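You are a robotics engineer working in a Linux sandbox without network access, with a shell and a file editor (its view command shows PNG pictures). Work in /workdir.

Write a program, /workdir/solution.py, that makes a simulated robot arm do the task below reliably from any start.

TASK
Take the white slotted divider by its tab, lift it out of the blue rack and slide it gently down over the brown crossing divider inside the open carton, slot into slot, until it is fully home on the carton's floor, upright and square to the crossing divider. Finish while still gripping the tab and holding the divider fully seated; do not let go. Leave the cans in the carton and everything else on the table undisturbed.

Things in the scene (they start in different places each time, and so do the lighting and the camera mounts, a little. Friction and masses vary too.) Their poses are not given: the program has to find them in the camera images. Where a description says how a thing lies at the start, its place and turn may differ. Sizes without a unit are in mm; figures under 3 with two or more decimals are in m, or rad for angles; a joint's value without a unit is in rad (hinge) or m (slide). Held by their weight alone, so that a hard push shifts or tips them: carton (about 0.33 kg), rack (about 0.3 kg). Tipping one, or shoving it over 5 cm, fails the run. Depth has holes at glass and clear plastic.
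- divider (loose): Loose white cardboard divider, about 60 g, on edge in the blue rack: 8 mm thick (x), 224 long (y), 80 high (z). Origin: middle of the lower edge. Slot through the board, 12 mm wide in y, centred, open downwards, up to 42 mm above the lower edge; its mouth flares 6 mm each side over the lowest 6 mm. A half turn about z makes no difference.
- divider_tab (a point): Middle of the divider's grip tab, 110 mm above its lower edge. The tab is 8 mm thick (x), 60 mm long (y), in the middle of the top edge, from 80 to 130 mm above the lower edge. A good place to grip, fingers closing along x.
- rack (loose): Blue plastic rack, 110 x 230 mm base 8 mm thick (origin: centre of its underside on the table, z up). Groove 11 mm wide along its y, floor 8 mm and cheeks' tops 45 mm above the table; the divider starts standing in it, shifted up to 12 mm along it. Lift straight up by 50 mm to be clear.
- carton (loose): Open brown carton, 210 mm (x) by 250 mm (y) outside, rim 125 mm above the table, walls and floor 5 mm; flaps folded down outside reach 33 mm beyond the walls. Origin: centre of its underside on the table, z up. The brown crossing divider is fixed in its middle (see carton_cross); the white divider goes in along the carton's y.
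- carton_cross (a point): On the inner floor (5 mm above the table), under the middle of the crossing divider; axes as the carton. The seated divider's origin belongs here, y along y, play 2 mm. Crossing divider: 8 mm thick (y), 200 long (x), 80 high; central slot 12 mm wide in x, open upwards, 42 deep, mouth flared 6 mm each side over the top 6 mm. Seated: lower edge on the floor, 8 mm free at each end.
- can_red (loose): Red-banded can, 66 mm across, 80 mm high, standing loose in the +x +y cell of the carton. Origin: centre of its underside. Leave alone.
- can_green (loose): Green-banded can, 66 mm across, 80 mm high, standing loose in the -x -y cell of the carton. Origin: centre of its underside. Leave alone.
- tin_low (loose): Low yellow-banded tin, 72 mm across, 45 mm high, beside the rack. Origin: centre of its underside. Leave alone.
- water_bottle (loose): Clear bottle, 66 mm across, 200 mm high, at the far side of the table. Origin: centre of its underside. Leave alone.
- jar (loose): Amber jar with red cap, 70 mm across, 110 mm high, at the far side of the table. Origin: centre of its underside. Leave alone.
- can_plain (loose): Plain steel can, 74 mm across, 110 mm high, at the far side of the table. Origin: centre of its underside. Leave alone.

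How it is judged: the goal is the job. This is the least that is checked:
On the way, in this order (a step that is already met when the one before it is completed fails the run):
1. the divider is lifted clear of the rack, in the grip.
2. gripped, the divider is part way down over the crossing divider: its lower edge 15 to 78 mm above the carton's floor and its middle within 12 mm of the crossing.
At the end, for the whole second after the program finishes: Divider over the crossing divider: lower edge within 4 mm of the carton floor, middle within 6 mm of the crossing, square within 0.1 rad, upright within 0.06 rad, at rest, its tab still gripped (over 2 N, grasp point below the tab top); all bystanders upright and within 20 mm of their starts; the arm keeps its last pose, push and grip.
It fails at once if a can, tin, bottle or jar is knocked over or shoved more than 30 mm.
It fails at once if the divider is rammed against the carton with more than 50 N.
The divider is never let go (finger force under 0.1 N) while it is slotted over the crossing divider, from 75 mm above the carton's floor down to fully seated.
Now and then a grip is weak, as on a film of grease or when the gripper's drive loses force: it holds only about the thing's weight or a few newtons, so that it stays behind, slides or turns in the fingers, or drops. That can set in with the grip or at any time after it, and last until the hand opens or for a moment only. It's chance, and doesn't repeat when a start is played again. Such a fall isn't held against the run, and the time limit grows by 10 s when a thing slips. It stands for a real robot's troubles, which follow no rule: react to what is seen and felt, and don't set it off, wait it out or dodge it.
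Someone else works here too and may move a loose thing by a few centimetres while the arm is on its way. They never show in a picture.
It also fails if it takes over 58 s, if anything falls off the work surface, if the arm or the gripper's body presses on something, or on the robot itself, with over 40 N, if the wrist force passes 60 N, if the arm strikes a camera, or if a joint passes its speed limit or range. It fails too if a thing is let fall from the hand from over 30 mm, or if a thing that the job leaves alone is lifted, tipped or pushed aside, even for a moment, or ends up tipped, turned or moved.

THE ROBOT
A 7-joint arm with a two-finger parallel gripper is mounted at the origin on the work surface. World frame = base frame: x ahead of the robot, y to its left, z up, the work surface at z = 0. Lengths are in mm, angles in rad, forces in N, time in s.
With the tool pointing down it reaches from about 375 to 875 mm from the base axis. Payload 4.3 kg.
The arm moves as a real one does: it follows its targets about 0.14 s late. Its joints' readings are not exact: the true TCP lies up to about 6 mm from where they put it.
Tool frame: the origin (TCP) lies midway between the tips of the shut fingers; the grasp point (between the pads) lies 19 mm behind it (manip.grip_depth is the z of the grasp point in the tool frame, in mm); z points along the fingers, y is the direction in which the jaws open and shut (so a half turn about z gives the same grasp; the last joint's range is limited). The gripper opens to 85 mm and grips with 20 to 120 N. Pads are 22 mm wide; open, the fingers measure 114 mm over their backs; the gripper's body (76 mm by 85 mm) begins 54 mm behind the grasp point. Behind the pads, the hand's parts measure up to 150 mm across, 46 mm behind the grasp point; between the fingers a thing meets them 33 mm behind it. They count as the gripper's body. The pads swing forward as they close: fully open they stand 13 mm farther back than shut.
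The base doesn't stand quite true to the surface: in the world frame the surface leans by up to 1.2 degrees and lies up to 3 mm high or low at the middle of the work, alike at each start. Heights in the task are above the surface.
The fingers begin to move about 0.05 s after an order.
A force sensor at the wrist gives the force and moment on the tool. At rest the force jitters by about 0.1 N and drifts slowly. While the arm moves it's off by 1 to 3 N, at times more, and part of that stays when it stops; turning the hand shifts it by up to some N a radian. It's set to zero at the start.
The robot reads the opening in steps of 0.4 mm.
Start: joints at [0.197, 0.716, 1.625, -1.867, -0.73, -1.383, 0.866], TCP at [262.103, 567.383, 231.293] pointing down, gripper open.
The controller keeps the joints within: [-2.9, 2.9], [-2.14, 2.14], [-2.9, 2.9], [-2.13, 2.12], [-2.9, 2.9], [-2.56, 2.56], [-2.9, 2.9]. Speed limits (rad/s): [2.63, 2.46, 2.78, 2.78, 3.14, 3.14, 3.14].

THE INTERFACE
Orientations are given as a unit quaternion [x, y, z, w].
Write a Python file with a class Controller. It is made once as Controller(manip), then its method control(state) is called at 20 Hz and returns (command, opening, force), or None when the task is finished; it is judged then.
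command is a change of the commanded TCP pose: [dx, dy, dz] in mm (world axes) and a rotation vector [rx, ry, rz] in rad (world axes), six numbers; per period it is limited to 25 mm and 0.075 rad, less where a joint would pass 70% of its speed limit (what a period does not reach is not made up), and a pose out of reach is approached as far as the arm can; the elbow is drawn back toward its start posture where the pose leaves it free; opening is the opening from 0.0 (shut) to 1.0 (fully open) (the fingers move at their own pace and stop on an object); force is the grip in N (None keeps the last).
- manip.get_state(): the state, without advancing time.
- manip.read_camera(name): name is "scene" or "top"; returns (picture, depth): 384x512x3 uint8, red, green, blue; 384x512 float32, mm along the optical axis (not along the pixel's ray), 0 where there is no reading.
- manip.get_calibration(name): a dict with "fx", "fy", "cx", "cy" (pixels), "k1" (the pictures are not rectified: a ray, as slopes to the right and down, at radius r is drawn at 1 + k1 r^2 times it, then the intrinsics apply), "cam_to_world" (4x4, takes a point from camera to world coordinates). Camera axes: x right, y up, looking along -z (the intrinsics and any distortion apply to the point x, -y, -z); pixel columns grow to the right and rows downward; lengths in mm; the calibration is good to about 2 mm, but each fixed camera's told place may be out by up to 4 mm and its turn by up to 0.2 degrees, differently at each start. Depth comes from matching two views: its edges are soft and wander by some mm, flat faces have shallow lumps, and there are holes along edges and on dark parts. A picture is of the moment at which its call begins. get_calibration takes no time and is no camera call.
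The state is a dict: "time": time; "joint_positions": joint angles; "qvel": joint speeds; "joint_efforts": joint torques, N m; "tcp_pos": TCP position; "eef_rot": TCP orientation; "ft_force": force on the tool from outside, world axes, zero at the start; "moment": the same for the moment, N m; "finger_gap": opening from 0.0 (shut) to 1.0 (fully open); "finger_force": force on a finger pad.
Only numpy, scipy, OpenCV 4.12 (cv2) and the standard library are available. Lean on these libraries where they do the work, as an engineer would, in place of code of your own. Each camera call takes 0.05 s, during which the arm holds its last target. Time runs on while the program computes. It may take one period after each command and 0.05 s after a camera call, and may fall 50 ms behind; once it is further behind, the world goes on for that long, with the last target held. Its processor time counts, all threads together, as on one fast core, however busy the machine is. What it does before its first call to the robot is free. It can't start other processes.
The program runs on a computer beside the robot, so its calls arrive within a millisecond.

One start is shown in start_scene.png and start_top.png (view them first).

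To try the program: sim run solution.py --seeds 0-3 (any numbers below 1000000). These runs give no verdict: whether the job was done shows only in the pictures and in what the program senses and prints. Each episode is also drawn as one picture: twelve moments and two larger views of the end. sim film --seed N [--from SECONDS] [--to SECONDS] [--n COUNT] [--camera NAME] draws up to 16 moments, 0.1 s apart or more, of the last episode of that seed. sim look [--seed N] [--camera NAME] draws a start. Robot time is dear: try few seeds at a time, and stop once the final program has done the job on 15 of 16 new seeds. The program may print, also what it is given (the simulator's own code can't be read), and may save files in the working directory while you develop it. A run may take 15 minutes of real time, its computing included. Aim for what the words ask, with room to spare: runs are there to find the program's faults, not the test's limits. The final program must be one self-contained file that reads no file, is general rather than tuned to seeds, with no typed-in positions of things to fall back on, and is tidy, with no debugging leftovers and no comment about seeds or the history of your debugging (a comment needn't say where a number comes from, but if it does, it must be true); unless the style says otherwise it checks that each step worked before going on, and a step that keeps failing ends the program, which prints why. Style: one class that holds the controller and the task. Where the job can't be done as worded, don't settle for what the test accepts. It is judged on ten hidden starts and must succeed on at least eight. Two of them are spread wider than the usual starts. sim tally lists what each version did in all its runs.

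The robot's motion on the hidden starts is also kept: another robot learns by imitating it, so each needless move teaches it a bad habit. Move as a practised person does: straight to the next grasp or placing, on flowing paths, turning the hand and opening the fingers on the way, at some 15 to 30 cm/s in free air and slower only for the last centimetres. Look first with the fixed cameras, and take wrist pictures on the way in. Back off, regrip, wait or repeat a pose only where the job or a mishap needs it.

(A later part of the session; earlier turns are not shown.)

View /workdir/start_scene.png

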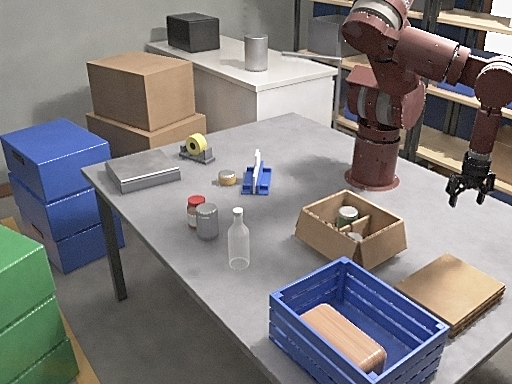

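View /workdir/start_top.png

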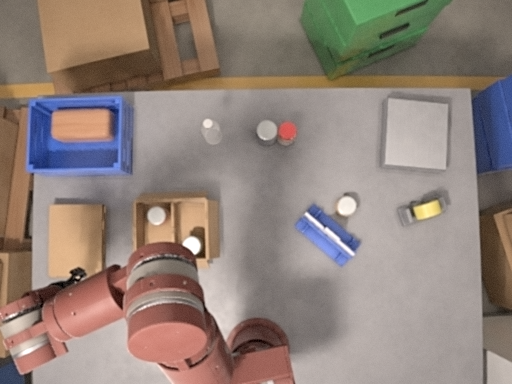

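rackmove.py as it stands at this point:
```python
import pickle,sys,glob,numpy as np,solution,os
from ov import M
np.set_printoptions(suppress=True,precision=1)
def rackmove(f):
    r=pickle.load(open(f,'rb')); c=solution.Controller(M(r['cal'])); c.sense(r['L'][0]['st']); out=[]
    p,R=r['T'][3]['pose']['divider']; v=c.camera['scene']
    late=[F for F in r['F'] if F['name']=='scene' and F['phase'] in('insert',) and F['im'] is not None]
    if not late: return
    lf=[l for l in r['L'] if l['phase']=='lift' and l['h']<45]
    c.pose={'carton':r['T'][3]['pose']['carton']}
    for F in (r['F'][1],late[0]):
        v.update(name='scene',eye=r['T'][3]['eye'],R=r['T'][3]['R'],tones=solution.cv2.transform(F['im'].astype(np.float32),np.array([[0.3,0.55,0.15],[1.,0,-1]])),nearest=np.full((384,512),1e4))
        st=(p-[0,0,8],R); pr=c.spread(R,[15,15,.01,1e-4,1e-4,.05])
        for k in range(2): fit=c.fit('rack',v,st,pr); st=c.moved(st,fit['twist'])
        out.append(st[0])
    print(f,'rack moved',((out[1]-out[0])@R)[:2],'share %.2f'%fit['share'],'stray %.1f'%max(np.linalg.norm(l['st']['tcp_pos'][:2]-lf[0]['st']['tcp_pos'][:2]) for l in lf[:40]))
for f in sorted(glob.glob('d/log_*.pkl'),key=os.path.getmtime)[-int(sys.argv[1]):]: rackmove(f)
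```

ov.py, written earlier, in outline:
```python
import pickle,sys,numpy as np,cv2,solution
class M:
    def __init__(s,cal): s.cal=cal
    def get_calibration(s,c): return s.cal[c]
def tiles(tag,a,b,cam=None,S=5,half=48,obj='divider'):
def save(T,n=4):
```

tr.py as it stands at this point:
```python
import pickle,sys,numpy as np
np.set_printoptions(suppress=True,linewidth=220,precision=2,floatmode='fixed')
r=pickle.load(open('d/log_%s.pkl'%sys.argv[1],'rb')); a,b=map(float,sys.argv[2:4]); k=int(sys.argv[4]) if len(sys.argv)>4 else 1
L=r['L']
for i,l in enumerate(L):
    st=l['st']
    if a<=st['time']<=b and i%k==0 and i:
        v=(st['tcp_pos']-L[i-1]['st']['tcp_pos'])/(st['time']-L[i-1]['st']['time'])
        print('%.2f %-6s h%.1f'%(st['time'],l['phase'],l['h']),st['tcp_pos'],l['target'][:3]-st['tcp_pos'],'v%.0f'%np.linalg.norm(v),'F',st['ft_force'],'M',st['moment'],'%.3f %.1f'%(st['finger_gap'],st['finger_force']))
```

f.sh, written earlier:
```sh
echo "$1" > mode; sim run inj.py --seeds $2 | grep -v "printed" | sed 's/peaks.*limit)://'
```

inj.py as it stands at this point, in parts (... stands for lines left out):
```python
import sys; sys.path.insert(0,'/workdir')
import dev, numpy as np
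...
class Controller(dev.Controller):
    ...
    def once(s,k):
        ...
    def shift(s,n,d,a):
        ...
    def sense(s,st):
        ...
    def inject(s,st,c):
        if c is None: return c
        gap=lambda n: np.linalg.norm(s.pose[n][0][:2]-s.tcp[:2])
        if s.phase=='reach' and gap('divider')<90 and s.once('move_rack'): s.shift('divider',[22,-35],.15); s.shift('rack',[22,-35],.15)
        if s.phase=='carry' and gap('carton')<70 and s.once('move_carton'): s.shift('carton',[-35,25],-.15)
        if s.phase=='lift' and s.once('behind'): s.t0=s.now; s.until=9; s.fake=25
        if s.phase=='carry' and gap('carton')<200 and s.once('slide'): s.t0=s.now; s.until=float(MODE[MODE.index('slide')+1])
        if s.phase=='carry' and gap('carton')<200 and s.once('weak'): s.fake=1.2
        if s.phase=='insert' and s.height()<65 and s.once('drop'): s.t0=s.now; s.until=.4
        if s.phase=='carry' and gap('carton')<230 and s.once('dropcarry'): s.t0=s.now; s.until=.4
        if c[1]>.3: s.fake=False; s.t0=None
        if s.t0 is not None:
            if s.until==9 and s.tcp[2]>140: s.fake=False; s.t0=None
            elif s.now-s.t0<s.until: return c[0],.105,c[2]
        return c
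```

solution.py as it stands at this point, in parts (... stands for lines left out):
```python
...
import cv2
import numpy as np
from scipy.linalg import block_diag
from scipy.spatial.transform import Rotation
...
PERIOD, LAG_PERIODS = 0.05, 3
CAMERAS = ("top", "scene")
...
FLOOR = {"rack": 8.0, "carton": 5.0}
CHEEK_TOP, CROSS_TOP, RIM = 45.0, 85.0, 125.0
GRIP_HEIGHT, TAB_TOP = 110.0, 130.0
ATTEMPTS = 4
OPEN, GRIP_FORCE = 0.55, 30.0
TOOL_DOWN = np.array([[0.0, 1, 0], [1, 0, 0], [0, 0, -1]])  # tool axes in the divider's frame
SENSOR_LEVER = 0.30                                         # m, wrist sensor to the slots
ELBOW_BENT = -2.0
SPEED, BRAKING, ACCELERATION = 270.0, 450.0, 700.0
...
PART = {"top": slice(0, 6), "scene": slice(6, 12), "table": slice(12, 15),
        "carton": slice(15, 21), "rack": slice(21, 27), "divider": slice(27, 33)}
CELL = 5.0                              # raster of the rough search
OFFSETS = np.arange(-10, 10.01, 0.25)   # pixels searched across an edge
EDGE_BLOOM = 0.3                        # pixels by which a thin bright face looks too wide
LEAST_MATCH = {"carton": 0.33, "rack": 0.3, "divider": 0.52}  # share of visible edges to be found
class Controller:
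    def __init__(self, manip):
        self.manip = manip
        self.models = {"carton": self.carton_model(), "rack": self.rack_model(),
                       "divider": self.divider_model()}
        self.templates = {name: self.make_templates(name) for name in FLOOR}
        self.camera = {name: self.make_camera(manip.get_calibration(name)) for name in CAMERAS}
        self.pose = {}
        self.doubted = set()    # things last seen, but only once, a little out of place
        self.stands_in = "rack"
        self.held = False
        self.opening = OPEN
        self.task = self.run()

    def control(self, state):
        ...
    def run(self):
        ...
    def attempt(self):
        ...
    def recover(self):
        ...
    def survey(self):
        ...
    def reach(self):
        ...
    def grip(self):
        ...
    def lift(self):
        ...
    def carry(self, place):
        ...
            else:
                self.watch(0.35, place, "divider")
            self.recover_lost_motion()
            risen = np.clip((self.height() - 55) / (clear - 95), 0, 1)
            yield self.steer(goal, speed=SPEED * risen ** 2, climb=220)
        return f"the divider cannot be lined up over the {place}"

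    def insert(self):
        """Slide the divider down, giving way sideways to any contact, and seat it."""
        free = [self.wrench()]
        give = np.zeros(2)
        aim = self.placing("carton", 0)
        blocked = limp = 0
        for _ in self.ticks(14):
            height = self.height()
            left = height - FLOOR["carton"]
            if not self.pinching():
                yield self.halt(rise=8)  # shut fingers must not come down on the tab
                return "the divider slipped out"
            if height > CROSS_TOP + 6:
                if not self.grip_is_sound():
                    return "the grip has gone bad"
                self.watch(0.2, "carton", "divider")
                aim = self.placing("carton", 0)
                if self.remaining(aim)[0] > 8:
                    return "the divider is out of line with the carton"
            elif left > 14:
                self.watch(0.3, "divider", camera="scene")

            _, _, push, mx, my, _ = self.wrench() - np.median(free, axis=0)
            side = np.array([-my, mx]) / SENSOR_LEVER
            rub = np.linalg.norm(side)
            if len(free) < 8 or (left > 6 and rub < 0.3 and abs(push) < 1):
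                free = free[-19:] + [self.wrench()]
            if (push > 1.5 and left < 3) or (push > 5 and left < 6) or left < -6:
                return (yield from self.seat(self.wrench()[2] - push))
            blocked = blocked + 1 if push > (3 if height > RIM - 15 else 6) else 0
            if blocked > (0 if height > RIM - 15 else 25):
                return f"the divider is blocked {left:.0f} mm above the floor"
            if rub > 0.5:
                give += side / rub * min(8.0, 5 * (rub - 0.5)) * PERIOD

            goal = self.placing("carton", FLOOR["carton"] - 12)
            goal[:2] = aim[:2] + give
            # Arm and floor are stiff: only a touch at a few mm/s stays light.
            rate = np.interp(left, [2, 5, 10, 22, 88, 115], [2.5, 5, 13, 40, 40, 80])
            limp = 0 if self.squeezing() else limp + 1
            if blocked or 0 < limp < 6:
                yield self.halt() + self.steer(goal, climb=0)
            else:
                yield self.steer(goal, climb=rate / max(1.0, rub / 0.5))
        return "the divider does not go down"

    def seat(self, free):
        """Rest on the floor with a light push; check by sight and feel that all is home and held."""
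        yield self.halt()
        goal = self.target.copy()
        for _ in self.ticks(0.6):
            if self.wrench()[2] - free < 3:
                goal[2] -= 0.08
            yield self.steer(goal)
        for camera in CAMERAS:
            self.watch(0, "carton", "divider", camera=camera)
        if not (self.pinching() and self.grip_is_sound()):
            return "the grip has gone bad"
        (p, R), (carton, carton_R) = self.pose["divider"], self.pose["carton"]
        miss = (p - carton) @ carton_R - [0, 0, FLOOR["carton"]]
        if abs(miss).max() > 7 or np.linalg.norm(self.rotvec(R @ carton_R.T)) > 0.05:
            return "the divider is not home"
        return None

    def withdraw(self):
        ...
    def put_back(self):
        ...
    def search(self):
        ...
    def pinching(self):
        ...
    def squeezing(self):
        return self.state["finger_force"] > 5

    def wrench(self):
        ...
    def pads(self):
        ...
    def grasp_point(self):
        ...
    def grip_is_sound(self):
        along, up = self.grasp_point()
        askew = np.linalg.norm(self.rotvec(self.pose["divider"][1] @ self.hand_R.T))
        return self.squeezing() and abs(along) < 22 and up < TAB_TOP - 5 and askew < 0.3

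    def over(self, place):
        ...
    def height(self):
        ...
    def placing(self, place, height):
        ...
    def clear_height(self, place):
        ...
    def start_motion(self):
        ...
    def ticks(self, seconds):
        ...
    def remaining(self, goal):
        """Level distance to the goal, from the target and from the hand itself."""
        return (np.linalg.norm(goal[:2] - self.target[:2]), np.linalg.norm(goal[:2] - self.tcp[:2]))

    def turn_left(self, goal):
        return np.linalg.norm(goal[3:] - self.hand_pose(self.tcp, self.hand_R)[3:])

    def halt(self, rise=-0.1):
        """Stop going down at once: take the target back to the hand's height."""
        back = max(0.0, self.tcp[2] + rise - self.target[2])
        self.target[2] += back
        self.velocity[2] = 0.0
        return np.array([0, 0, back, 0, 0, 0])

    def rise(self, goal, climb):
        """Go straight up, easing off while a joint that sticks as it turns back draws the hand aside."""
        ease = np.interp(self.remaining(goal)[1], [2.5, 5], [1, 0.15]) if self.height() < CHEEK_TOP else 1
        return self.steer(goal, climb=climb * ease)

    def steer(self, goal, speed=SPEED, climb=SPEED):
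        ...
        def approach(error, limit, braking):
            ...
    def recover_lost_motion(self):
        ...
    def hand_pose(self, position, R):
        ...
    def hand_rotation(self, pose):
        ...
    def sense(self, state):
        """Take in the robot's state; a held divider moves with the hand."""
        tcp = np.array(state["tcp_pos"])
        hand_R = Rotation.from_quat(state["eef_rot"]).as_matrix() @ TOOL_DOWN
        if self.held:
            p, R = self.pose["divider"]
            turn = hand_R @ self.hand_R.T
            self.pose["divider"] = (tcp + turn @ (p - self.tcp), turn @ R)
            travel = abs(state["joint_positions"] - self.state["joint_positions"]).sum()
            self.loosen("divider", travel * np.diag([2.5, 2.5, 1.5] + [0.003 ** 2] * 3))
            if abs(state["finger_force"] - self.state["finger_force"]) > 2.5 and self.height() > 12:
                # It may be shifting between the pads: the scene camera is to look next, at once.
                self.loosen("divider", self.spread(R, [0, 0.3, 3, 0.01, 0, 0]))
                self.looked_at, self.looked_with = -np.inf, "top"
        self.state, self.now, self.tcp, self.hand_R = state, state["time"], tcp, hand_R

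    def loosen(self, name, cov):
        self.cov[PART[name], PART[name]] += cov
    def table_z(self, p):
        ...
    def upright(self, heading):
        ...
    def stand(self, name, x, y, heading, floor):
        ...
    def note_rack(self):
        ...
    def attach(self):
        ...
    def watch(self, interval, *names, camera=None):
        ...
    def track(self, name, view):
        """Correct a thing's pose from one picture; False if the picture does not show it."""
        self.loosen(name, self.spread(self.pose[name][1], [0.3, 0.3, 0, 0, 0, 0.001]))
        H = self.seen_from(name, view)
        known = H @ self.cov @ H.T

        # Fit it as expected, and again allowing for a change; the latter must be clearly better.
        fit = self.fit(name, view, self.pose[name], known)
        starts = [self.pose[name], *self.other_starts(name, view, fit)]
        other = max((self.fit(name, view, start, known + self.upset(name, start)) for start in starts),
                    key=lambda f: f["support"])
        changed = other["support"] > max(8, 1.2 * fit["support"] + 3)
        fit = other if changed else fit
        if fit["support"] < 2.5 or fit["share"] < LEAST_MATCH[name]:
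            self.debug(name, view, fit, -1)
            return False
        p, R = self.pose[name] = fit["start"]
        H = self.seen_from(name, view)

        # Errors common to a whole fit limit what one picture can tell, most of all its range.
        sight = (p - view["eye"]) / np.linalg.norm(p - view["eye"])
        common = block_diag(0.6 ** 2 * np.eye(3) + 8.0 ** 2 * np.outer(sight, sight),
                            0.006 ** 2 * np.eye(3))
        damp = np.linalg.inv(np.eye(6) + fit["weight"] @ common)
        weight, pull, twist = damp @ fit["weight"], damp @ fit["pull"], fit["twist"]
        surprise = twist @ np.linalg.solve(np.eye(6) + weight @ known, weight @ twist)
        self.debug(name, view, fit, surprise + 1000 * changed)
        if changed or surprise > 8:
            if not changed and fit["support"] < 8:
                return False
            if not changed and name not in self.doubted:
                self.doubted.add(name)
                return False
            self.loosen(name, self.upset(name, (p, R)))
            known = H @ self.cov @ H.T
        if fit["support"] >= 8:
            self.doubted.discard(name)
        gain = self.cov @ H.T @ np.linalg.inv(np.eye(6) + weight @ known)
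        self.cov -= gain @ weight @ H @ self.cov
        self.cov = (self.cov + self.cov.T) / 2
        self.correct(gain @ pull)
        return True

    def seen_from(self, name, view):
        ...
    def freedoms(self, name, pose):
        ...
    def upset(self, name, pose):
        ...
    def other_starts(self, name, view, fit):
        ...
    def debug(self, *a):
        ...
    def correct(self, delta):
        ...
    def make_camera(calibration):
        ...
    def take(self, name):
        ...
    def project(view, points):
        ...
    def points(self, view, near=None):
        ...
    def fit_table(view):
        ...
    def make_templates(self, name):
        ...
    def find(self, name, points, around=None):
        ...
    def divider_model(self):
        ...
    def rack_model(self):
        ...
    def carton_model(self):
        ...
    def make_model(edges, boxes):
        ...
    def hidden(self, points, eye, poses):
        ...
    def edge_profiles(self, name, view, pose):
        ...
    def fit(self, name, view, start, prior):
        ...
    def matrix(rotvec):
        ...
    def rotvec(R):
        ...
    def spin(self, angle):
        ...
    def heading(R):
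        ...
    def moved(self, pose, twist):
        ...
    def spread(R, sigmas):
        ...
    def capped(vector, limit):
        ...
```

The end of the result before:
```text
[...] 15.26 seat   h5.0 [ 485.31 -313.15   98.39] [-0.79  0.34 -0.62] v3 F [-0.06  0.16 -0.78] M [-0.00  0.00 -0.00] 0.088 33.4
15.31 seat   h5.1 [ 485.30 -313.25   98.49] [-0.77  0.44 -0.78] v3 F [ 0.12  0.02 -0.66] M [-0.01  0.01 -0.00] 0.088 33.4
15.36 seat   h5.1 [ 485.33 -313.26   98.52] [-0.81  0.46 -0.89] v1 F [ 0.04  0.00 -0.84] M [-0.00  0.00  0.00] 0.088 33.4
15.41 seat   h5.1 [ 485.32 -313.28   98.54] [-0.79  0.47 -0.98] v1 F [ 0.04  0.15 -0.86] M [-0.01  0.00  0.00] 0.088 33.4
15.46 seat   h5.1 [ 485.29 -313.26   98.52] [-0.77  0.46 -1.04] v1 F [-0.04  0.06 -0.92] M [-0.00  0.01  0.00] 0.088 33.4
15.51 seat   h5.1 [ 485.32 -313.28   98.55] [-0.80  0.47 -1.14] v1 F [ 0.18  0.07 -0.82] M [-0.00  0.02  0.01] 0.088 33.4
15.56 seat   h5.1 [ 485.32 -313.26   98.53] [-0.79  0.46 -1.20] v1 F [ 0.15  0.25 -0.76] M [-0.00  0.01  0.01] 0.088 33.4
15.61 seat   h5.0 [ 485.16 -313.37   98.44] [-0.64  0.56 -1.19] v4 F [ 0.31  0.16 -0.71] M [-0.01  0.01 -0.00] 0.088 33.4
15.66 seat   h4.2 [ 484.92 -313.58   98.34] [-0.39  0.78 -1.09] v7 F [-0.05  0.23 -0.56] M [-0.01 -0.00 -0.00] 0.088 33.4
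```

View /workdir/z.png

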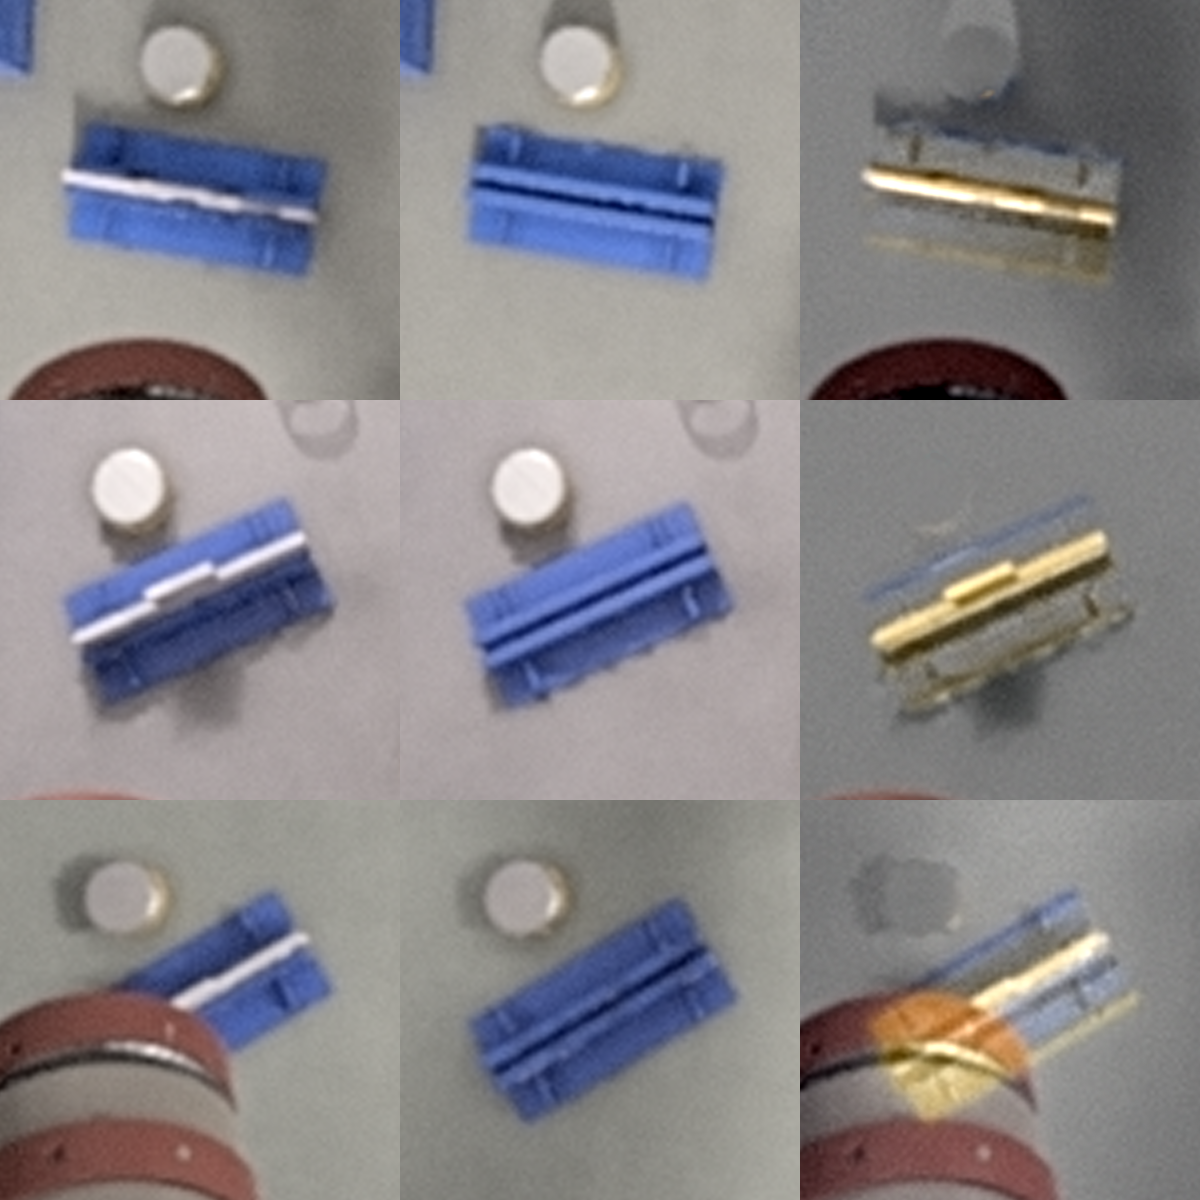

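```bash
cd /workdir; python3 - <<'E'
s=open('solution.py').read()
def sub(a,b,new):
    global s
    i=s.index(a); j=s.index(b,i); s=s[:i]+new+s[j:]
def rep(a,b,n=1):
    global s
    assert s.count(a)==n,a; s=s.replace(a,b)
sub('''        """Go straight up, easing''',"    def steer",'''        """Go straight up, steering back when a joint that sticks draws the hand aside."""
        stray = np.r_[self.tcp[:2] - goal[:2], 0, 0, 0, 0]
        return self.steer(goal - 0.6 * stray, climb=climb)

''')
sub('''        yield self.halt()
        goal = self.target.copy()
        for _ in self.ticks(0.6)''',"        for camera in CAMERAS:",'''        # The arm's lag carries it the last half millimetre; trim that by feel.
        yield self.halt(rise=-1.2)
        touch, trim = self.target.copy(), 0.0
        for _ in self.ticks(0.5):
            push = self.wrench()[2] - free
            trim = np.clip(trim + 0.15 * (push > 12) - 0.06 * (push < 3), -0.3, 0.6)
            yield self.steer(touch + [0, 0, trim, 0, 0, 0])
''')
rep("def halt(self, rise=-0.1):","def halt(self, rise=-0.4):")
rep("take the target back to the hand's height.","take the target back to about the hand's height.")
open('solution.py','w').write(s)
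E
sim run dev.py --seeds 18-23 | grep -v "drawn\|printed" | sed 's/peaks.*limit)://'; python3 rackmove.py 6
```

```text
seed 18: ran (16.69 s, 0.34 s of it while the program computed)
   {'wrist_N': 6.06, 'joint_speed': 0.24}
    reach 0.10-3.74  rel [-112.7  603.7    8.2] mrad [  0.7  -1.9 148.7] inhand [  0.1  -0.5 -94.1] ff0
    carry 5.44-9.54  rel [  0.4   2.3 141.7] mrad [ 4.1 -0.6 -0.5] inhand [ -2.5   3.8 -91.4] ff29
    seat 14.69-15.29  rel [0.1 0.  5.1] mrad [ 2.7 -3.  -2.1] inhand [ -4.2   4.1 -92.2] ff30
    The divider is seated and held.
    rub max 0.1 N, at heights [] end Fz 5.0
    lift stray 3.3
    log 4518_318
seed 19: ran (17.23 s, 0.28 s of it while the program computed)
   {'wrist_N': 2.21, 'joint_speed': 0.3}
    reach 0.10-3.88  rel [-89.5 574.2   7.9] mrad [  1.2  -5.  323.9] inhand [  0.4  -0.5 -94.1] ff0
    carry 5.58-9.38  rel [  0.8   2.5 143.7] mrad [1.6 3.1 0.3] inhand [ -2.9   2.3 -93.5] ff21
    seat 15.28-15.88  rel [-0.2  0.2  3.2] mrad [ 1.1 -0.3 -1.1] inhand [ -4.3   3.2 -94. ] ff22
    The divider is seated and held.
    rub max 1.2 N, at heights [66.4] end Fz 1.3
    lift stray 3.6
    weak 193 [(4.73, 24.9), (4.78, 21.9), (4.83, 21.5), (4.88, 21.4)] (15.83, 21.6)
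    log 4643_235
seed 20: ran (17.35 s, 0.3 s of it while the program computed)
   {'wrist_N': 9.25, 'joint_speed': 0.49}
    reach 0.10-4.35  rel [ 94.3 417.7   8.2] mrad [ -3.4  14.7 453.7] inhand [ -3.3  -1.6 -92.8] ff0
    carry 6.10-9.15  rel [ -0.1   1.5 142.3] mrad [ 0.5  3.8 -1.1] inhand [ -3.    0.8 -91.8] ff29
    seat 15.40-16.00  rel [-2.8 -0.8  3. ] mrad [ 0.5  3.2 -0.4] inhand [ -4.4   1.7 -92.1] ff31
    The divider is seated and held.
    rub max 1.1 N, at heights [30.4 23.8] end Fz 8.3
    lift stray 7.2
    log 4641_22
seed 21: ran (18.1 s, 0.3 s of it while the program computed)
   {'wrist_N': 14.59, 'joint_speed': 0.2}
    reach 0.10-5.75  rel [ 204.  -479.2    7.9] mrad [ 0.   6.1 59.4] inhand [ -0.7  -0.4 -94. ] ff0
    carry 7.45-11.00  rel [  2.1  -1.7 142.9] mrad [0.9 1.2 0.4] inhand [ -0.2  -6.3 -90.8] ff29
    seat 16.15-16.75  rel [-1.1  0.6  5.1] mrad [ 1.2 -0.   1.6] inhand [ -2.2  -6.8 -90.8] ff31
    The divider is seated and held.
    rub max 0.7 N, at heights [15.1] end Fz 15.3
    lift stray 3.7
    log 4636_13
seed 22: ran (18.34 s, 0.29 s of it while the program computed)
   {'wrist_N': 6.34, 'joint_speed': 0.5}
    reach 0.10-4.69  rel [-135.5  363.9    7.9] mrad [ -4.6  20.7 573.8] inhand [ -2.6  -0.9 -93.8] ff0
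    carry 6.54-9.39  rel [ -0.6   1.5 143.7] mrad [-2.  -0.6  2.6] inhand [ -5.    2.1 -94.3] ff30
    insert 9.39-9.99 the grip has gone bad rel [ -1.6  -0.7 114.4] mrad [-1.7  2.4  2.7] inhand [ -6.    2.1 -94.5] ff5
    Attempt 1: the grip has gone bad.
    withdraw 9.99-10.59  rel [  0.9  -0.6 133.2] mrad [-3.8 -1.6  1.2] inhand [ -6.    2.1 -94.5] ff34
    carry 10.59-10.84  rel [  0.8  -1.9 137.1] mrad [0.2 1.  2.2] inhand [ -7.1   1.4 -97.6] ff34
    seat 16.39-16.99  rel [-0.9 -0.7  4.2] mrad [-1.7 -0.2  0.8] inhand [ -8.8   2.4 -97.6] ff35
    The divider is seated and held.
    rub max 0.1 N, at heights [] end Fz 5.7
    lift stray 14.6
    log 4374_259
seed 23: ran (18.35 s, 0.3 s of it while the program computed)
   {'wrist_N': 8.6, 'joint_speed': 0.31}
    reach 0.12-5.90  rel [  32.3 -447.9    7.8] mrad [ 0.1  5.1 38. ] inhand [ -1.8  -0.5 -93.8] ff0
    carry 7.65-10.85  rel [  1.2  -2.6 143. ] mrad [-0.6  1.7  0.8] inhand [ -2.3  -4.9 -92.8] ff29
    seat 16.40-17.00  rel [-1.2  1.   3.9] mrad [1.8 1.6 0.4] inhand [ -4.3  -5.6 -93.3] ff30
    The divider is seated and held.
    rub max 0.1 N, at heights [] end Fz 6.2
    lift stray 6.6
    log 4548_99
6 run
d/log_4641_22.pkl rack moved [-4.  -0.7] share 0.75 stray 7.2
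d/log_4636_13.pkl rack moved [-1.4  0. ] share 0.76 stray 3.7
d/log_4518_318.pkl rack moved [-0.6  1.1] share 0.57 stray 3.3
d/log_4643_235.pkl rack moved [-2.1  0.9] share 0.63 stray 3.6
d/log_4548_99.pkl rack moved [-5.2  0.6] share 0.73 stray 6.6
d/log_4374_259.pkl rack moved [-6.6 -0.2] share 0.65 stray 14.6
```

```bash
cd /workdir; python3 - <<'E'
s=open('solution.py').read()
def sub(a,b,new):
    global s
    i=s.index(a); j=s.index(b,i); s=s[:i]+new+s[j:]
def rep(a,b,n=1):
    global s
    assert s.count(a)==n,a; s=s.replace(a,b)
rep('''        self.held = False
        self.opening = OPEN
''','''        self.held = False
        self.firm_at = self.slid_at = self.looked_at = -np.inf
        self.looked_with = None
        self.opening = OPEN
''')
rep('''        return self.state["finger_force"] > 5
''','''        return self.now - self.firm_at < 0.3
''')
rep('''        self.state, self.now, self.tcp, self.hand_R = state, state["time"], tcp, hand_R
''','''        self.state, self.now, self.tcp, self.hand_R = state, state["time"], tcp, hand_R
        if state["finger_force"] > 5:
            self.firm_at = self.now
''')
rep('''            known = H @ self.cov @ H.T
        if fit''','''            known = H @ self.cov @ H.T
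            if name == "divider" and self.held:
                self.slid_at = self.now
        if fit''')
sub("    def insert(self):","    def seat(",'''    def insert(self):
        """Slide the divider down, giving way sideways to any contact, and seat it."""
        free = [self.wrench()]
        aim, give = self.placing("carton", 0), np.zeros(2)
        blocked = 0
        for _ in self.ticks(16):
            if not self.pinching():
                yield self.halt(rise=8)  # shut fingers must not come down on the tab
                return "the divider slipped out"
            height = self.height()
            left = height - FLOOR["carton"]
            # A divider that is still sliding is safer in the carton than on the way to the rack.
            if height > RIM and not self.grip_is_sound() and self.now - self.slid_at > 1.5:
                return "the grip has gone bad"
            if height > CROSS_TOP + 6:
                self.watch(0.2, "carton", "divider")
                aim = self.placing("carton", 0)
                if self.remaining(aim)[0] > 8:
                    return "the divider is out of line with the carton"
            elif left > 14:
                self.watch(0.3, "divider", camera="scene")
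            elif left < -3:
                # It cannot be below the floor: the tab is sliding up between the pads.
                self.pose["divider"] = self.moved(self.pose["divider"], [0, 0, -3 - left, 0, 0, 0])

            _, _, push, mx, my, _ = self.wrench() - np.median(free, axis=0)
            side = np.array([-my, mx]) / SENSOR_LEVER
            rub = np.linalg.norm(side)
            if len(free) < 8 or (left > 6 and rub < 0.3 and abs(push) < 1):
                free = free[-19:] + [self.wrench()]
            slid = self.grasp_point()[1] - GRIP_HEIGHT
            if left < 6 and (push > 5 or (push > 1.5 and left < 3 and slid < 8) or slid < -5):
                return (yield from self.seat(self.wrench()[2] - push))
            at_rim = height > RIM - 15
            blocked = blocked + 1 if push > (3 if at_rim else 6) else 0
            if blocked > (0 if at_rim else 25):
                yield self.halt()
                return f"the divider is blocked {left:.0f} mm above the floor"
            if rub > 0.5:
                give += side / rub * min(8.0, 5 * (rub - 0.5)) * PERIOD

            goal = self.placing("carton", FLOOR["carton"] - 12)
            goal[:2] = aim[:2] + give
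            # Arm and floor are stiff: only a touch at a few mm/s stays light.
            rate = np.interp(left, [2, 5, 10, 22, 88, 115], [2.5, 5, 13, 40, 40, 80])
            losing_grip = self.squeezing() and self.firm_at < self.now
            if blocked or losing_grip:
                yield self.halt() + self.steer(goal, climb=0)
            else:
                yield self.steer(goal, climb=rate / max(1.0, rub / 0.5))
        return "the divider does not go down"

''')
rep("up < TAB_TOP - 5","up < TAB_TOP - 4")
open('solution.py','w').write(s)
s=open('inj.py').read()
rep("        if c[1]>.3:","""        if s.phase=='lift' and s.height()>46 and s.once('weaklift'): s.fake=1.2
        if s.phase=='carry' and gap('carton')<30 and s.once('slidelate'): s.t0=s.now; s.until=.02
        if c[1]>.3:""")
open('inj.py','w').write(s)
E
sh f.sh "weaklift" 24; sh f.sh "slidelate" 25; sh f.sh behind 26
```

```text
seed 24: ran (31.97 s, 0.28 s of it while the program computed)
   {'wrist_N': 20.09, 'joint_speed': 0.54}
    reach 0.11-3.77  rel [-18.1 399.6   7.7] mrad [   0.3    5.4 -121.4] inhand [ -1.6  -1.7 -93.5] ff0
    INJECT weaklift 5.38
    carry 5.53-8.53  rel [  0.5   3.2 142.6] mrad [ 2.5  1.1 -1.5] inhand [ -6.4  -1.1 -93.9] ff1
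    insert 8.53-8.53 the grip has gone bad rel [  0.5   3.2 142.6] mrad [ 2.5  1.1 -1.5] inhand [ -6.4  -1.1 -93.9] ff1
    Attempt 1: the grip has gone bad.
    withdraw 8.53-8.53  rel [  0.5   3.2 142.6] mrad [ 2.5  1.1 -1.5] inhand [ -6.4  -1.1 -93.9] ff1
    carry 8.53-11.38  rel [-21.9 392.  142.9] mrad [   0.2    0.8 -126.2] inhand [ -2.8  -2.2 -92.9] ff1
    put_back 11.38-17.52  rel [-23.4 394.   16.4] mrad [  -0.3    1.5 -126.4] inhand [ -4.3  -3.8 -93.8] ff1
    search 17.52-18.18  rel [-22.8 394.9   7.8] mrad [  -0.4   -2.8 -123.2] inhand [  -4.5   -3.2 -102.1] ff0
    reach 18.18-18.68  rel [-22.8 394.9   7.8] mrad [  -0.4   -2.8 -123.2] inhand [  0.3  -0.1 -93.3] ff0
    carry 20.38-23.32  rel [  0.6   3.1 142.6] mrad [ 2.4  1.6 -0.5] inhand [ -6.2   0.7 -93.3] ff29
    seat 30.02-30.62  rel [-1.6 -2.3  3.3] mrad [0.9 1.  0.2] inhand [ -6.7   1.7 -93.2] ff32
    The divider is seated and held.
    rub max 3.4 N, at heights [74.1 65.4 57.6 32.8 31.  30.7 20.6] end Fz 19.7
    lift stray 11.1
    log 4546_36
seed 24 drawn, picture: /workdir/pics/film_53_24.png
1 run
seed 25: ran (12.08 s, 0.28 s of it while the program computed)
   {'wrist_N': 3.84, 'joint_speed': 0.35}
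    reach 0.10-5.53  rel [  84.4 -441.1    7.8] mrad [ -0.3   3.6 488.7] inhand [ -2.2   0.6 -93.7] ff0
    INJECT slidelate 9.83
      surprise 9.98 divider scene True 1038 sup 30.7 share 0.81 [ -1.4   1.7 -18.4 -21.3  14.5  -2.3]
    carry 7.28-10.08 the divider slipped out rel [  8.1  -9.4 121.7] mrad [-21.3   8.7  -1.1] inhand [  -2.6   -3.8 -121.8] ff0
    Attempt 1: the divider slipped out.
    search 10.08-10.73 the divider stands neither in the rack nor in the carton, so its tab cannot be taken rel [  82.7 -441.8    7.7] mrad [  0.6   0.6 489.8] inhand [  78.4 -448.6 -233.3] ff0
    Stopped: the divider stands neither in the rack nor in the carton, so its tab cannot be taken.
    lift stray 7.9
    weak 1 [(9.98, 0.0)] (9.98, 0.0)
    log 4399_301
seed 25 drawn, picture: /workdir/pics/film_54_25.png
1 run
seed 26: ran (22.03 s, 0.28 s of it while the program computed)
   {'wrist_N': 7.79, 'joint_speed': 0.36}
    reach 0.10-6.13  rel [ -90.  -456.1    8.1] mrad [   2.4   11.6 -380.5] inhand [ -2.7  -0.1 -93.8] ff0
    INJECT behind 6.68
      surprise 7.63 divider scene True 1050 sup 15.1 share 0.66 [-1.   5.6 -9.5 11.6 -3.5 -7.6]
    lift 6.68-7.73 the divider slips in the fingers rel [ -86.6 -448.6   24.9] mrad [  18.5   -0.6 -386. ] inhand [  -0.4    6.7 -114.3] ff25
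    Attempt 1: the divider slips in the fingers.
    put_back 7.73-7.93  rel [ -86.4 -451.1   34.1] mrad [   9.3   -4.4 -386. ] inhand [  -0.4    6.7 -114.3] ff0
    search 7.93-8.58  rel [-101.5 -456.4    8.1] mrad [   2.    10.7 -384.4] inhand [ -11.9   -4.6 -147.3] ff0
    reach 8.58-9.98  rel [-102.  -456.9    8.1] mrad [   3.2   16.9 -382.5] inhand [ -1.7  -0.5 -94. ] ff0
    carry 11.73-14.93  rel [  1.   -2.5 144.3] mrad [-1.1  2.2 -3.6] inhand [ -2.1  -1.2 -91.2] ff29
    seat 20.08-20.68  rel [0.3 0.9 4.8] mrad [ 0.9  0.8 -0.8] inhand [ -3.6  -0.6 -90.8] ff30
    The divider is seated and held.
    rub max 0.1 N, at heights [] end Fz 6.1
    lift stray 14.7
    weak 16 [(6.78, 0.0), (6.83, 0.0), (6.88, 0.0), (6.93, 0.0)] (7.63, 0.0)
    log 4701_22
seed 26 drawn, picture: /workdir/pics/film_55_26.png
1 run
```

View /workdir/pics/film_54_25.png

```bash
cd /workdir; python3 -c "
from ov import *
table('4701_22',6.5,8.6); table('4399_301',9.5,11)
save(tiles('4701_22',6.6,8.6)+tiles('4399_301',9.9,11))"; python3 tr.py 4546_36 23.3 27.5 2
```

View /workdir/z.png

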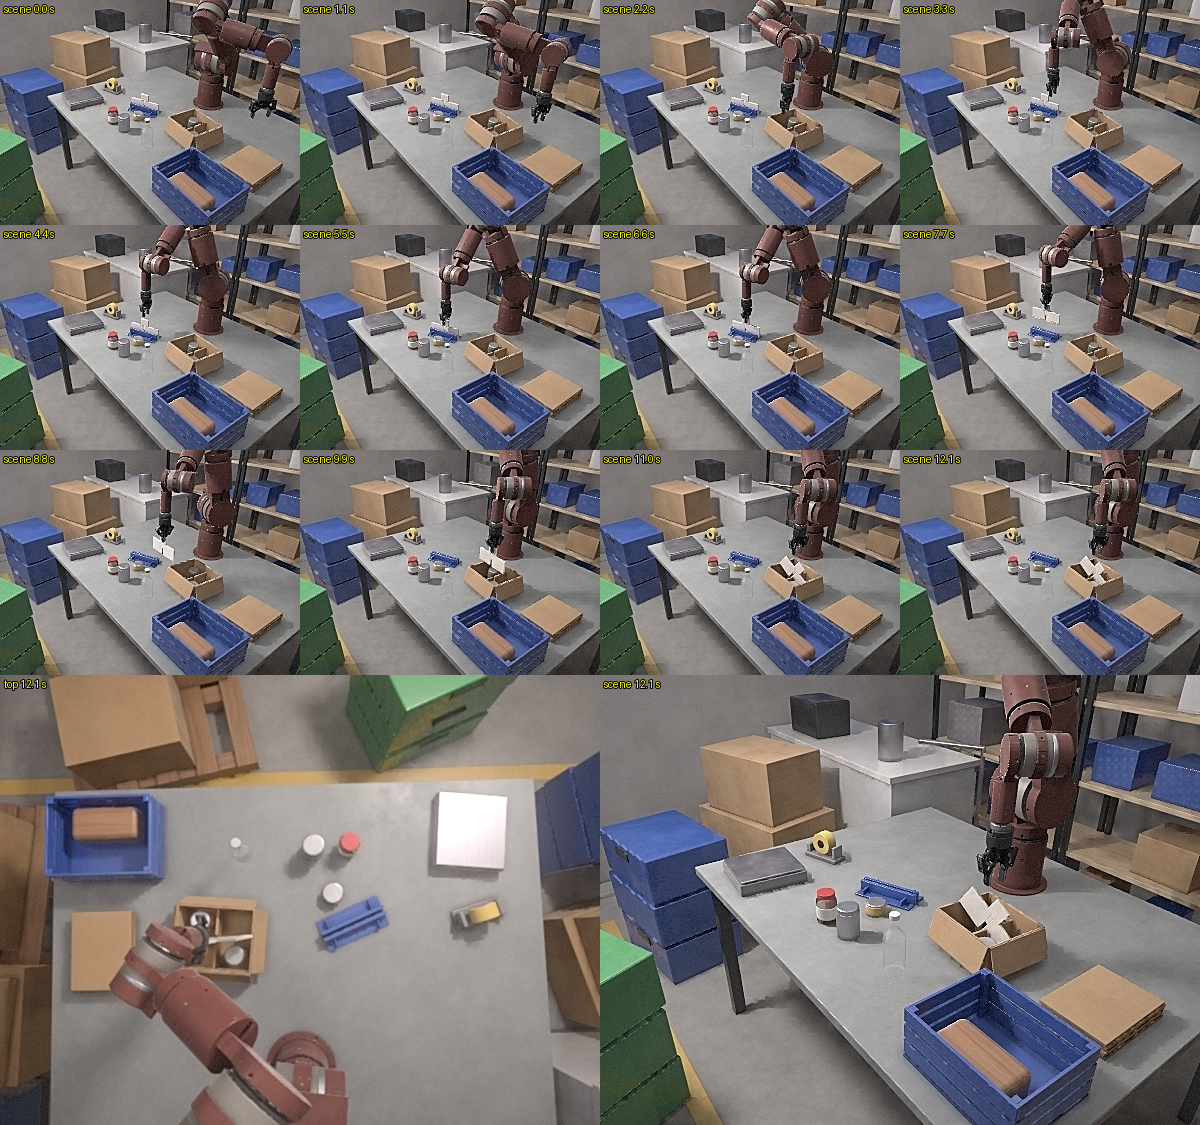

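```text
7.13 divider scene 1 sur 0.3 sup 12.3 share 0.65 cpu 8 [-0.3  0.3 -0.9  1.7  0.4 -3.1]
7.38 divider scene 1 sur 2.6 sup 13.0 share 0.64 cpu 40 [ 1.5  0.1 -1.4 -0.9  1.6  1.0]
7.63 divider scene 1 sur 1049.9 sup 15.1 share 0.66 cpu 43 [-1.0  5.6 -9.5 11.6 -3.5 -7.6]
8.58 divider scene 1 sur 0.8 sup 17.1 share 0.73 cpu 19 [-11.2  -2.5   0.1   3.1  11.7  -3.8]
9.73 carton  scene 1 sur 0.8 sup 63.6 share 0.69 cpu 27 [ 1.4  1.8  2.1  0.9  0.1 -1.9]
9.73 divider scene 1 sur 1.4 sup 26.2 share 0.77 cpu 11 [ 0.4 -1.8 -0.5 -1.2  4.0 -1.1]
9.88 carton  top   1 sur 0.1 sup 33.7 share 0.41 cpu 23 [-0.0  0.2 -0.1 -0.7 -1.4  1.0]
9.88 divider top   1 sur 0.2 sup 9.7 share 0.85 cpu 8 [ 0.5 -0.6 -0.1  0.7 -1.8 -0.4]
9.98 carton  scene 1 sur 0.3 sup 58.9 share 0.67 cpu 28 [ 1.3  1.3  1.6  0.3 -0.8 -1.7]
9.98 divider scene 1 sur 1038.5 sup 30.7 share 0.81 cpu 56 [ -1.4   1.7 -18.4 -21.3  14.5  -2.3]
10.73 divider scene 0 sur -1.0 sup 4.7 share 0.23 cpu 20 [ 1.1 20.2 -0.1  0.1 -0.9 19.0]
10.73 divider scene 0 sur -1.0 sup 2.5 share 0.09 cpu 24 [ -2.5  -9.5   0.1   0.1  -0.1 -19.7]
23.38 insert h142.1 [ 438.97 -114.00  233.79] [-0.74 -1.37 -7.70] v15 F [-0.26 -0.11 -0.46] M [-0.01  0.01 -0.00] 0.088 29.5
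23.52 insert h139.1 [ 439.01 -115.18  230.79] [ -0.96  -0.11 -12.69] v28 F [-0.42  0.27 -0.45] M [-0.01 -0.00 -0.01] 0.088 29.5
23.68 insert h130.4 [ 438.27 -117.08  222.13] [ -0.37   1.91 -12.04] v67 F [ 0.88 -0.77 -0.71] M [-0.03 -0.01  0.01] 0.088 29.5
23.77 insert h123.6 [ 436.62 -116.92  215.51] [  1.30   1.79 -13.42] v66 F [-0.41  0.13 -0.39] M [-0.02  0.01 -0.01] 0.088 29.5
23.93 insert h114.4 [ 437.32 -115.63  206.30] [  0.65   0.51 -11.58] v56 F [ 0.42  0.13 -0.14] M [ 0.00  0.00 -0.01] 0.088 29.5
24.07 insert h106.1 [ 438.18 -114.96  197.98] [-0.19 -0.18 -9.62] v57 F [-0.46  0.31 -0.55] M [-0.01 -0.02 -0.01] 0.088 29.5
24.18 insert h101.0 [ 437.73 -114.80  193.00] [  0.32  -0.40 -10.03] v48 F [-0.06 -0.25 -0.95] M [ 0.00  0.01 -0.00] 0.088 29.5
24.32 insert h94.2 [ 437.85 -114.93  186.21] [ 0.25 -0.33 -7.56] v40 F [ 0.45 -0.67 -0.53] M [ 0.00  0.00 -0.00] 0.088 29.5
24.48 insert h88.9 [ 438.21 -115.02  180.87] [-0.11 -0.30 -6.22] v35 F [ 0.30 -0.42 -0.34] M [-0.01 -0.00 -0.00] 0.088 29.5
24.57 insert h85.9 [ 438.15 -115.04  177.90] [-0.05 -0.31 -7.25] v29 F [-0.00 -0.02 -0.48] M [-0.00  0.00  0.01] 0.088 29.5
24.68 insert h82.6 [ 438.56 -115.14  174.66] [-0.46 -0.22 -8.00] v35 F [-0.18 -0.43 -0.27] M [-0.01 -0.00  0.00] 0.088 29.5
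24.82 insert h77.2 [ 437.84 -115.23  169.20] [ 0.26 -0.13 -6.54] v34 F [ 0.16 -0.28 -0.23] M [-0.01  0.01  0.00] 0.088 29.5
24.93 insert h74.1 [ 438.00 -115.15  166.10] [ 0.09 -0.22 -7.13] v31 F [-1.01 -0.27 -0.65] M [-0.02  0.18 -0.00] 0.088 29.5
25.07 insert h68.8 [ 437.99 -115.18  160.82] [-0.03 -0.19 -4.19] v36 F [-0.27 -0.57 -0.23] M [-0.01  0.19 -0.01] 0.088 29.5
25.18 insert h66.4 [ 437.65 -115.08  158.40] [ 0.23 -0.29 -5.77] v21 F [-0.00  0.23 -0.52] M [-0.01  0.01 -0.01] 0.088 29.5
25.27 insert h64.4 [ 438.20 -114.98  156.27] [-0.56 -0.39 -4.98] v24 F [-3.00  0.17  0.84] M [ 0.01  0.73 -0.01] 0.088 29.7
25.43 insert h60.4 [ 437.53 -115.23  152.27] [-0.11 -0.14 -4.57] v23 F [-0.17 -0.36 -1.02] M [-0.01 -0.01  0.01] 0.088 29.5
25.52 insert h58.7 [ 437.72 -115.07  150.58] [-0.39 -0.30 -6.82] v18 F [-0.55 -0.46  0.37] M [-0.02  0.16 -0.01] 0.088 29.5
25.68 insert h54.3 [ 437.64 -115.33  146.16] [-0.58 -0.03 -4.86] v33 F [-0.66 -0.21  0.12] M [-0.01  0.09  0.00] 0.088 29.5
25.77 insert h51.6 [ 436.95 -115.45  143.43] [-0.01  0.09 -6.12] v25 F [-0.07 -0.06  0.06] M [-0.01  0.02 -0.00] 0.088 29.5
25.88 insert h49.1 [ 437.49 -115.37  140.93] [-0.60  0.02 -7.62] v28 F [ 0.32 -0.13 -0.19] M [-0.01 -0.00  0.00] 0.088 29.5
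26.02 insert h44.2 [ 437.01 -115.84  136.02] [-0.14  0.48 -6.71] v34 F [-0.34  0.04 -0.15] M [-0.01  0.01  0.00] 0.088 29.5
26.12 insert h41.1 [ 437.01 -115.92  132.90] [-0.14  0.56 -7.59] v32 F [-0.07 -0.61 -0.33] M [-0.01  0.00  0.01] 0.088 29.5
26.27 insert h35.6 [ 437.12 -115.74  127.39] [-0.24  0.25 -4.42] v38 F [-0.24 -3.30  0.68] M [-0.89 -0.11  0.00] 0.088 29.7
26.38 insert h32.8 [ 436.65 -115.70  124.56] [ 0.30 -0.29 -2.26] v27 F [ 0.31 -3.27  0.52] M [-0.85 -0.08  0.01] 0.088 29.7
26.48 insert h31.4 [ 436.55 -115.61  122.98] [ 0.45 -1.05 -1.33] v13 F [-0.27 -3.31  0.89] M [-0.92  0.01 -0.00] 0.088 29.7
26.62 insert h30.9 [ 436.90 -115.66  122.49] [ 0.01 -1.71 -1.52] v3 F [-1.30 -2.37  0.56] M [-0.73  0.31  0.00] 0.088 29.6
26.73 insert h30.7 [ 437.34 -115.60  122.27] [-0.64 -2.49 -2.07] v6 F [-0.69 -2.86  0.91] M [-0.74  0.27  0.00] 0.088 29.6
26.88 insert h29.7 [ 437.55 -116.08  121.19] [-1.03 -2.64 -3.40] v9 F [ 0.31 -0.21 -0.38] M [-0.03 -0.00 -0.00] 0.088 29.5
26.98 insert h28.7 [ 437.34 -116.80  120.23] [-0.90 -2.21 -6.44] v14 F [-0.11  0.34 -0.15] M [0.00 0.00 0.00] 0.088 29.5
27.07 insert h26.4 [ 437.46 -118.44  117.89] [-1.06 -0.69 -8.03] v35 F [ 0.07  0.39 -0.46] M [-0.00 -0.01  0.01] 0.088 29.5
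27.23 insert h20.6 [ 435.46 -120.76  112.09] [ 0.99  1.93 -2.80] v40 F [-0.13  2.26  0.64] M [ 0.65 -0.09  0.01] 0.088 29.7
27.32 insert h18.1 [ 435.09 -120.07  109.53] [ 1.40  1.49 -2.04] v23 F [ 0.04  0.16 -0.32] M [-0.01  0.01  0.00] 0.088 29.5
27.43 insert h17.2 [ 435.94 -119.01  108.65] [ 0.56  0.54 -2.99] v17 F [-0.27  0.05 -0.21] M [-0.01 -0.01 -0.00] 0.088 29.5
```

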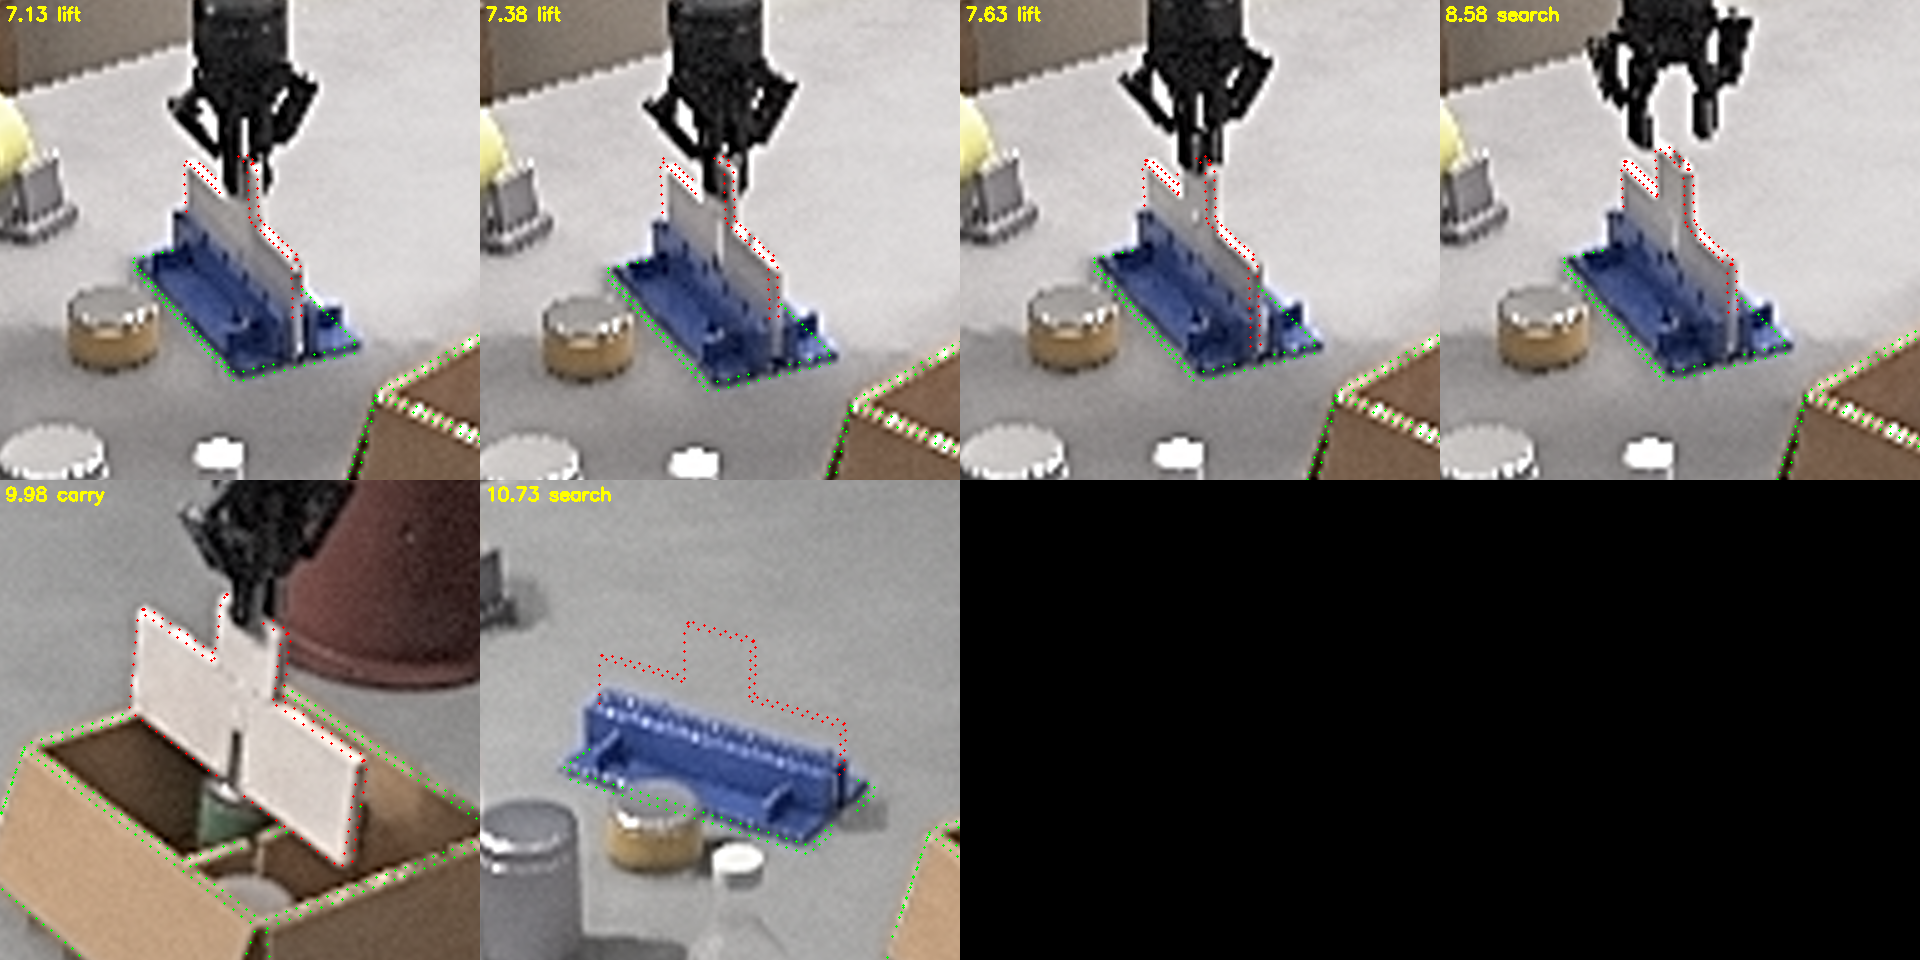

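```bash
cd /workdir; python3 - <<'E'
import pickle,numpy as np,cv2,solution,glob
from ov import M
np.set_printoptions(suppress=True,precision=1)
r=pickle.load(open('d/log_4546_36.pkl','rb')); c=solution.Controller(M(r['cal'])); p,R=r['T'][1]['pose']['carton']; print(p,c.heading(R))
u=c.project(c.camera['top'],p).round()-60
cv2.imwrite('z.png',cv2.warpAffine(r['F'][0]['im'],np.array([[6,0,-u[0]*6],[0,6,-u[1]*6]]),(720,720),flags=cv2.INTER_CUBIC)[...,::-1])
for l in r['L']:
    if l['phase']=='insert' and np.linalg.norm(l['st']['moment'][:2])>.3:
        (p,R),(q,C)=l['pose']['divider'],l['pose']['carton']; print('%.2f'%l['st']['time'],(p-q)@C,l['st']['ft_force']@C,l['st']['moment']@C*100)
E
```

View /workdir/z.png

```text
[ 429.2 -111.9   -0.3] 0.008575694811473996
24.98 [-0.2  0.7 72.2] [-1.5  0.1  0.5] [-0.3 40.1 -1.4]
25.23 [-0.5  0.8 65.3] [-1.6  0.1  0.2] [-1.7 32.4 -1.1]
25.27 [-0.1  0.8 64.3] [-3.   0.2  0.8] [ 1.4 73.3 -1.2]
25.57 [-0.2  0.8 57.4] [-2.5 -0.5  1.1] [ 1.7 66.1 -2.9]
26.27 [-1.   0.4 35.5] [-0.3 -3.3  0.7] [-89.1  -9.7  -0.1]
26.32 [-1.3  0.4 34. ] [-0.1 -3.8 -0.2] [-97.2 -18.4   1.2]
26.38 [-1.6  0.4 32.7] [ 0.3 -3.3  0.5] [-84.9  -7.1   0.4]
26.43 [-1.7  0.5 31.7] [ 0.3 -3.4  1. ] [-93.9  -2.9   0.6]
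26.48 [-1.6  0.5 31.3] [-0.3 -3.3  0.9] [-92.4   2.4  -0.6]
26.57 [-1.3  0.5 30.9] [-1.1 -3.4  1.3] [-97.6  30.8  -0.8]
26.62 [-1.2  0.4 30.8] [-1.3 -2.4  0.6] [-73.   32.   -0.4]
26.68 [-1.   0.5 30.7] [-1.  -2.6  0.4] [-71.6  32.6  -0.3]
26.73 [-0.7  0.5 30.6] [-0.7 -2.8  0.9] [-74.   28.3  -0.4]
26.77 [-0.6  0.7 30.3] [-0.5 -2.7  0.6] [-71.6  17.7  -0.2]
27.18 [-1.9 -4.1 22.3] [0.5 2.5 0.6] [ 77.1 -15.5  -0.8]
27.23 [-2.8 -4.4 20.5] [-0.1  2.3  0.6] [65.  -9.8  1.1]
```

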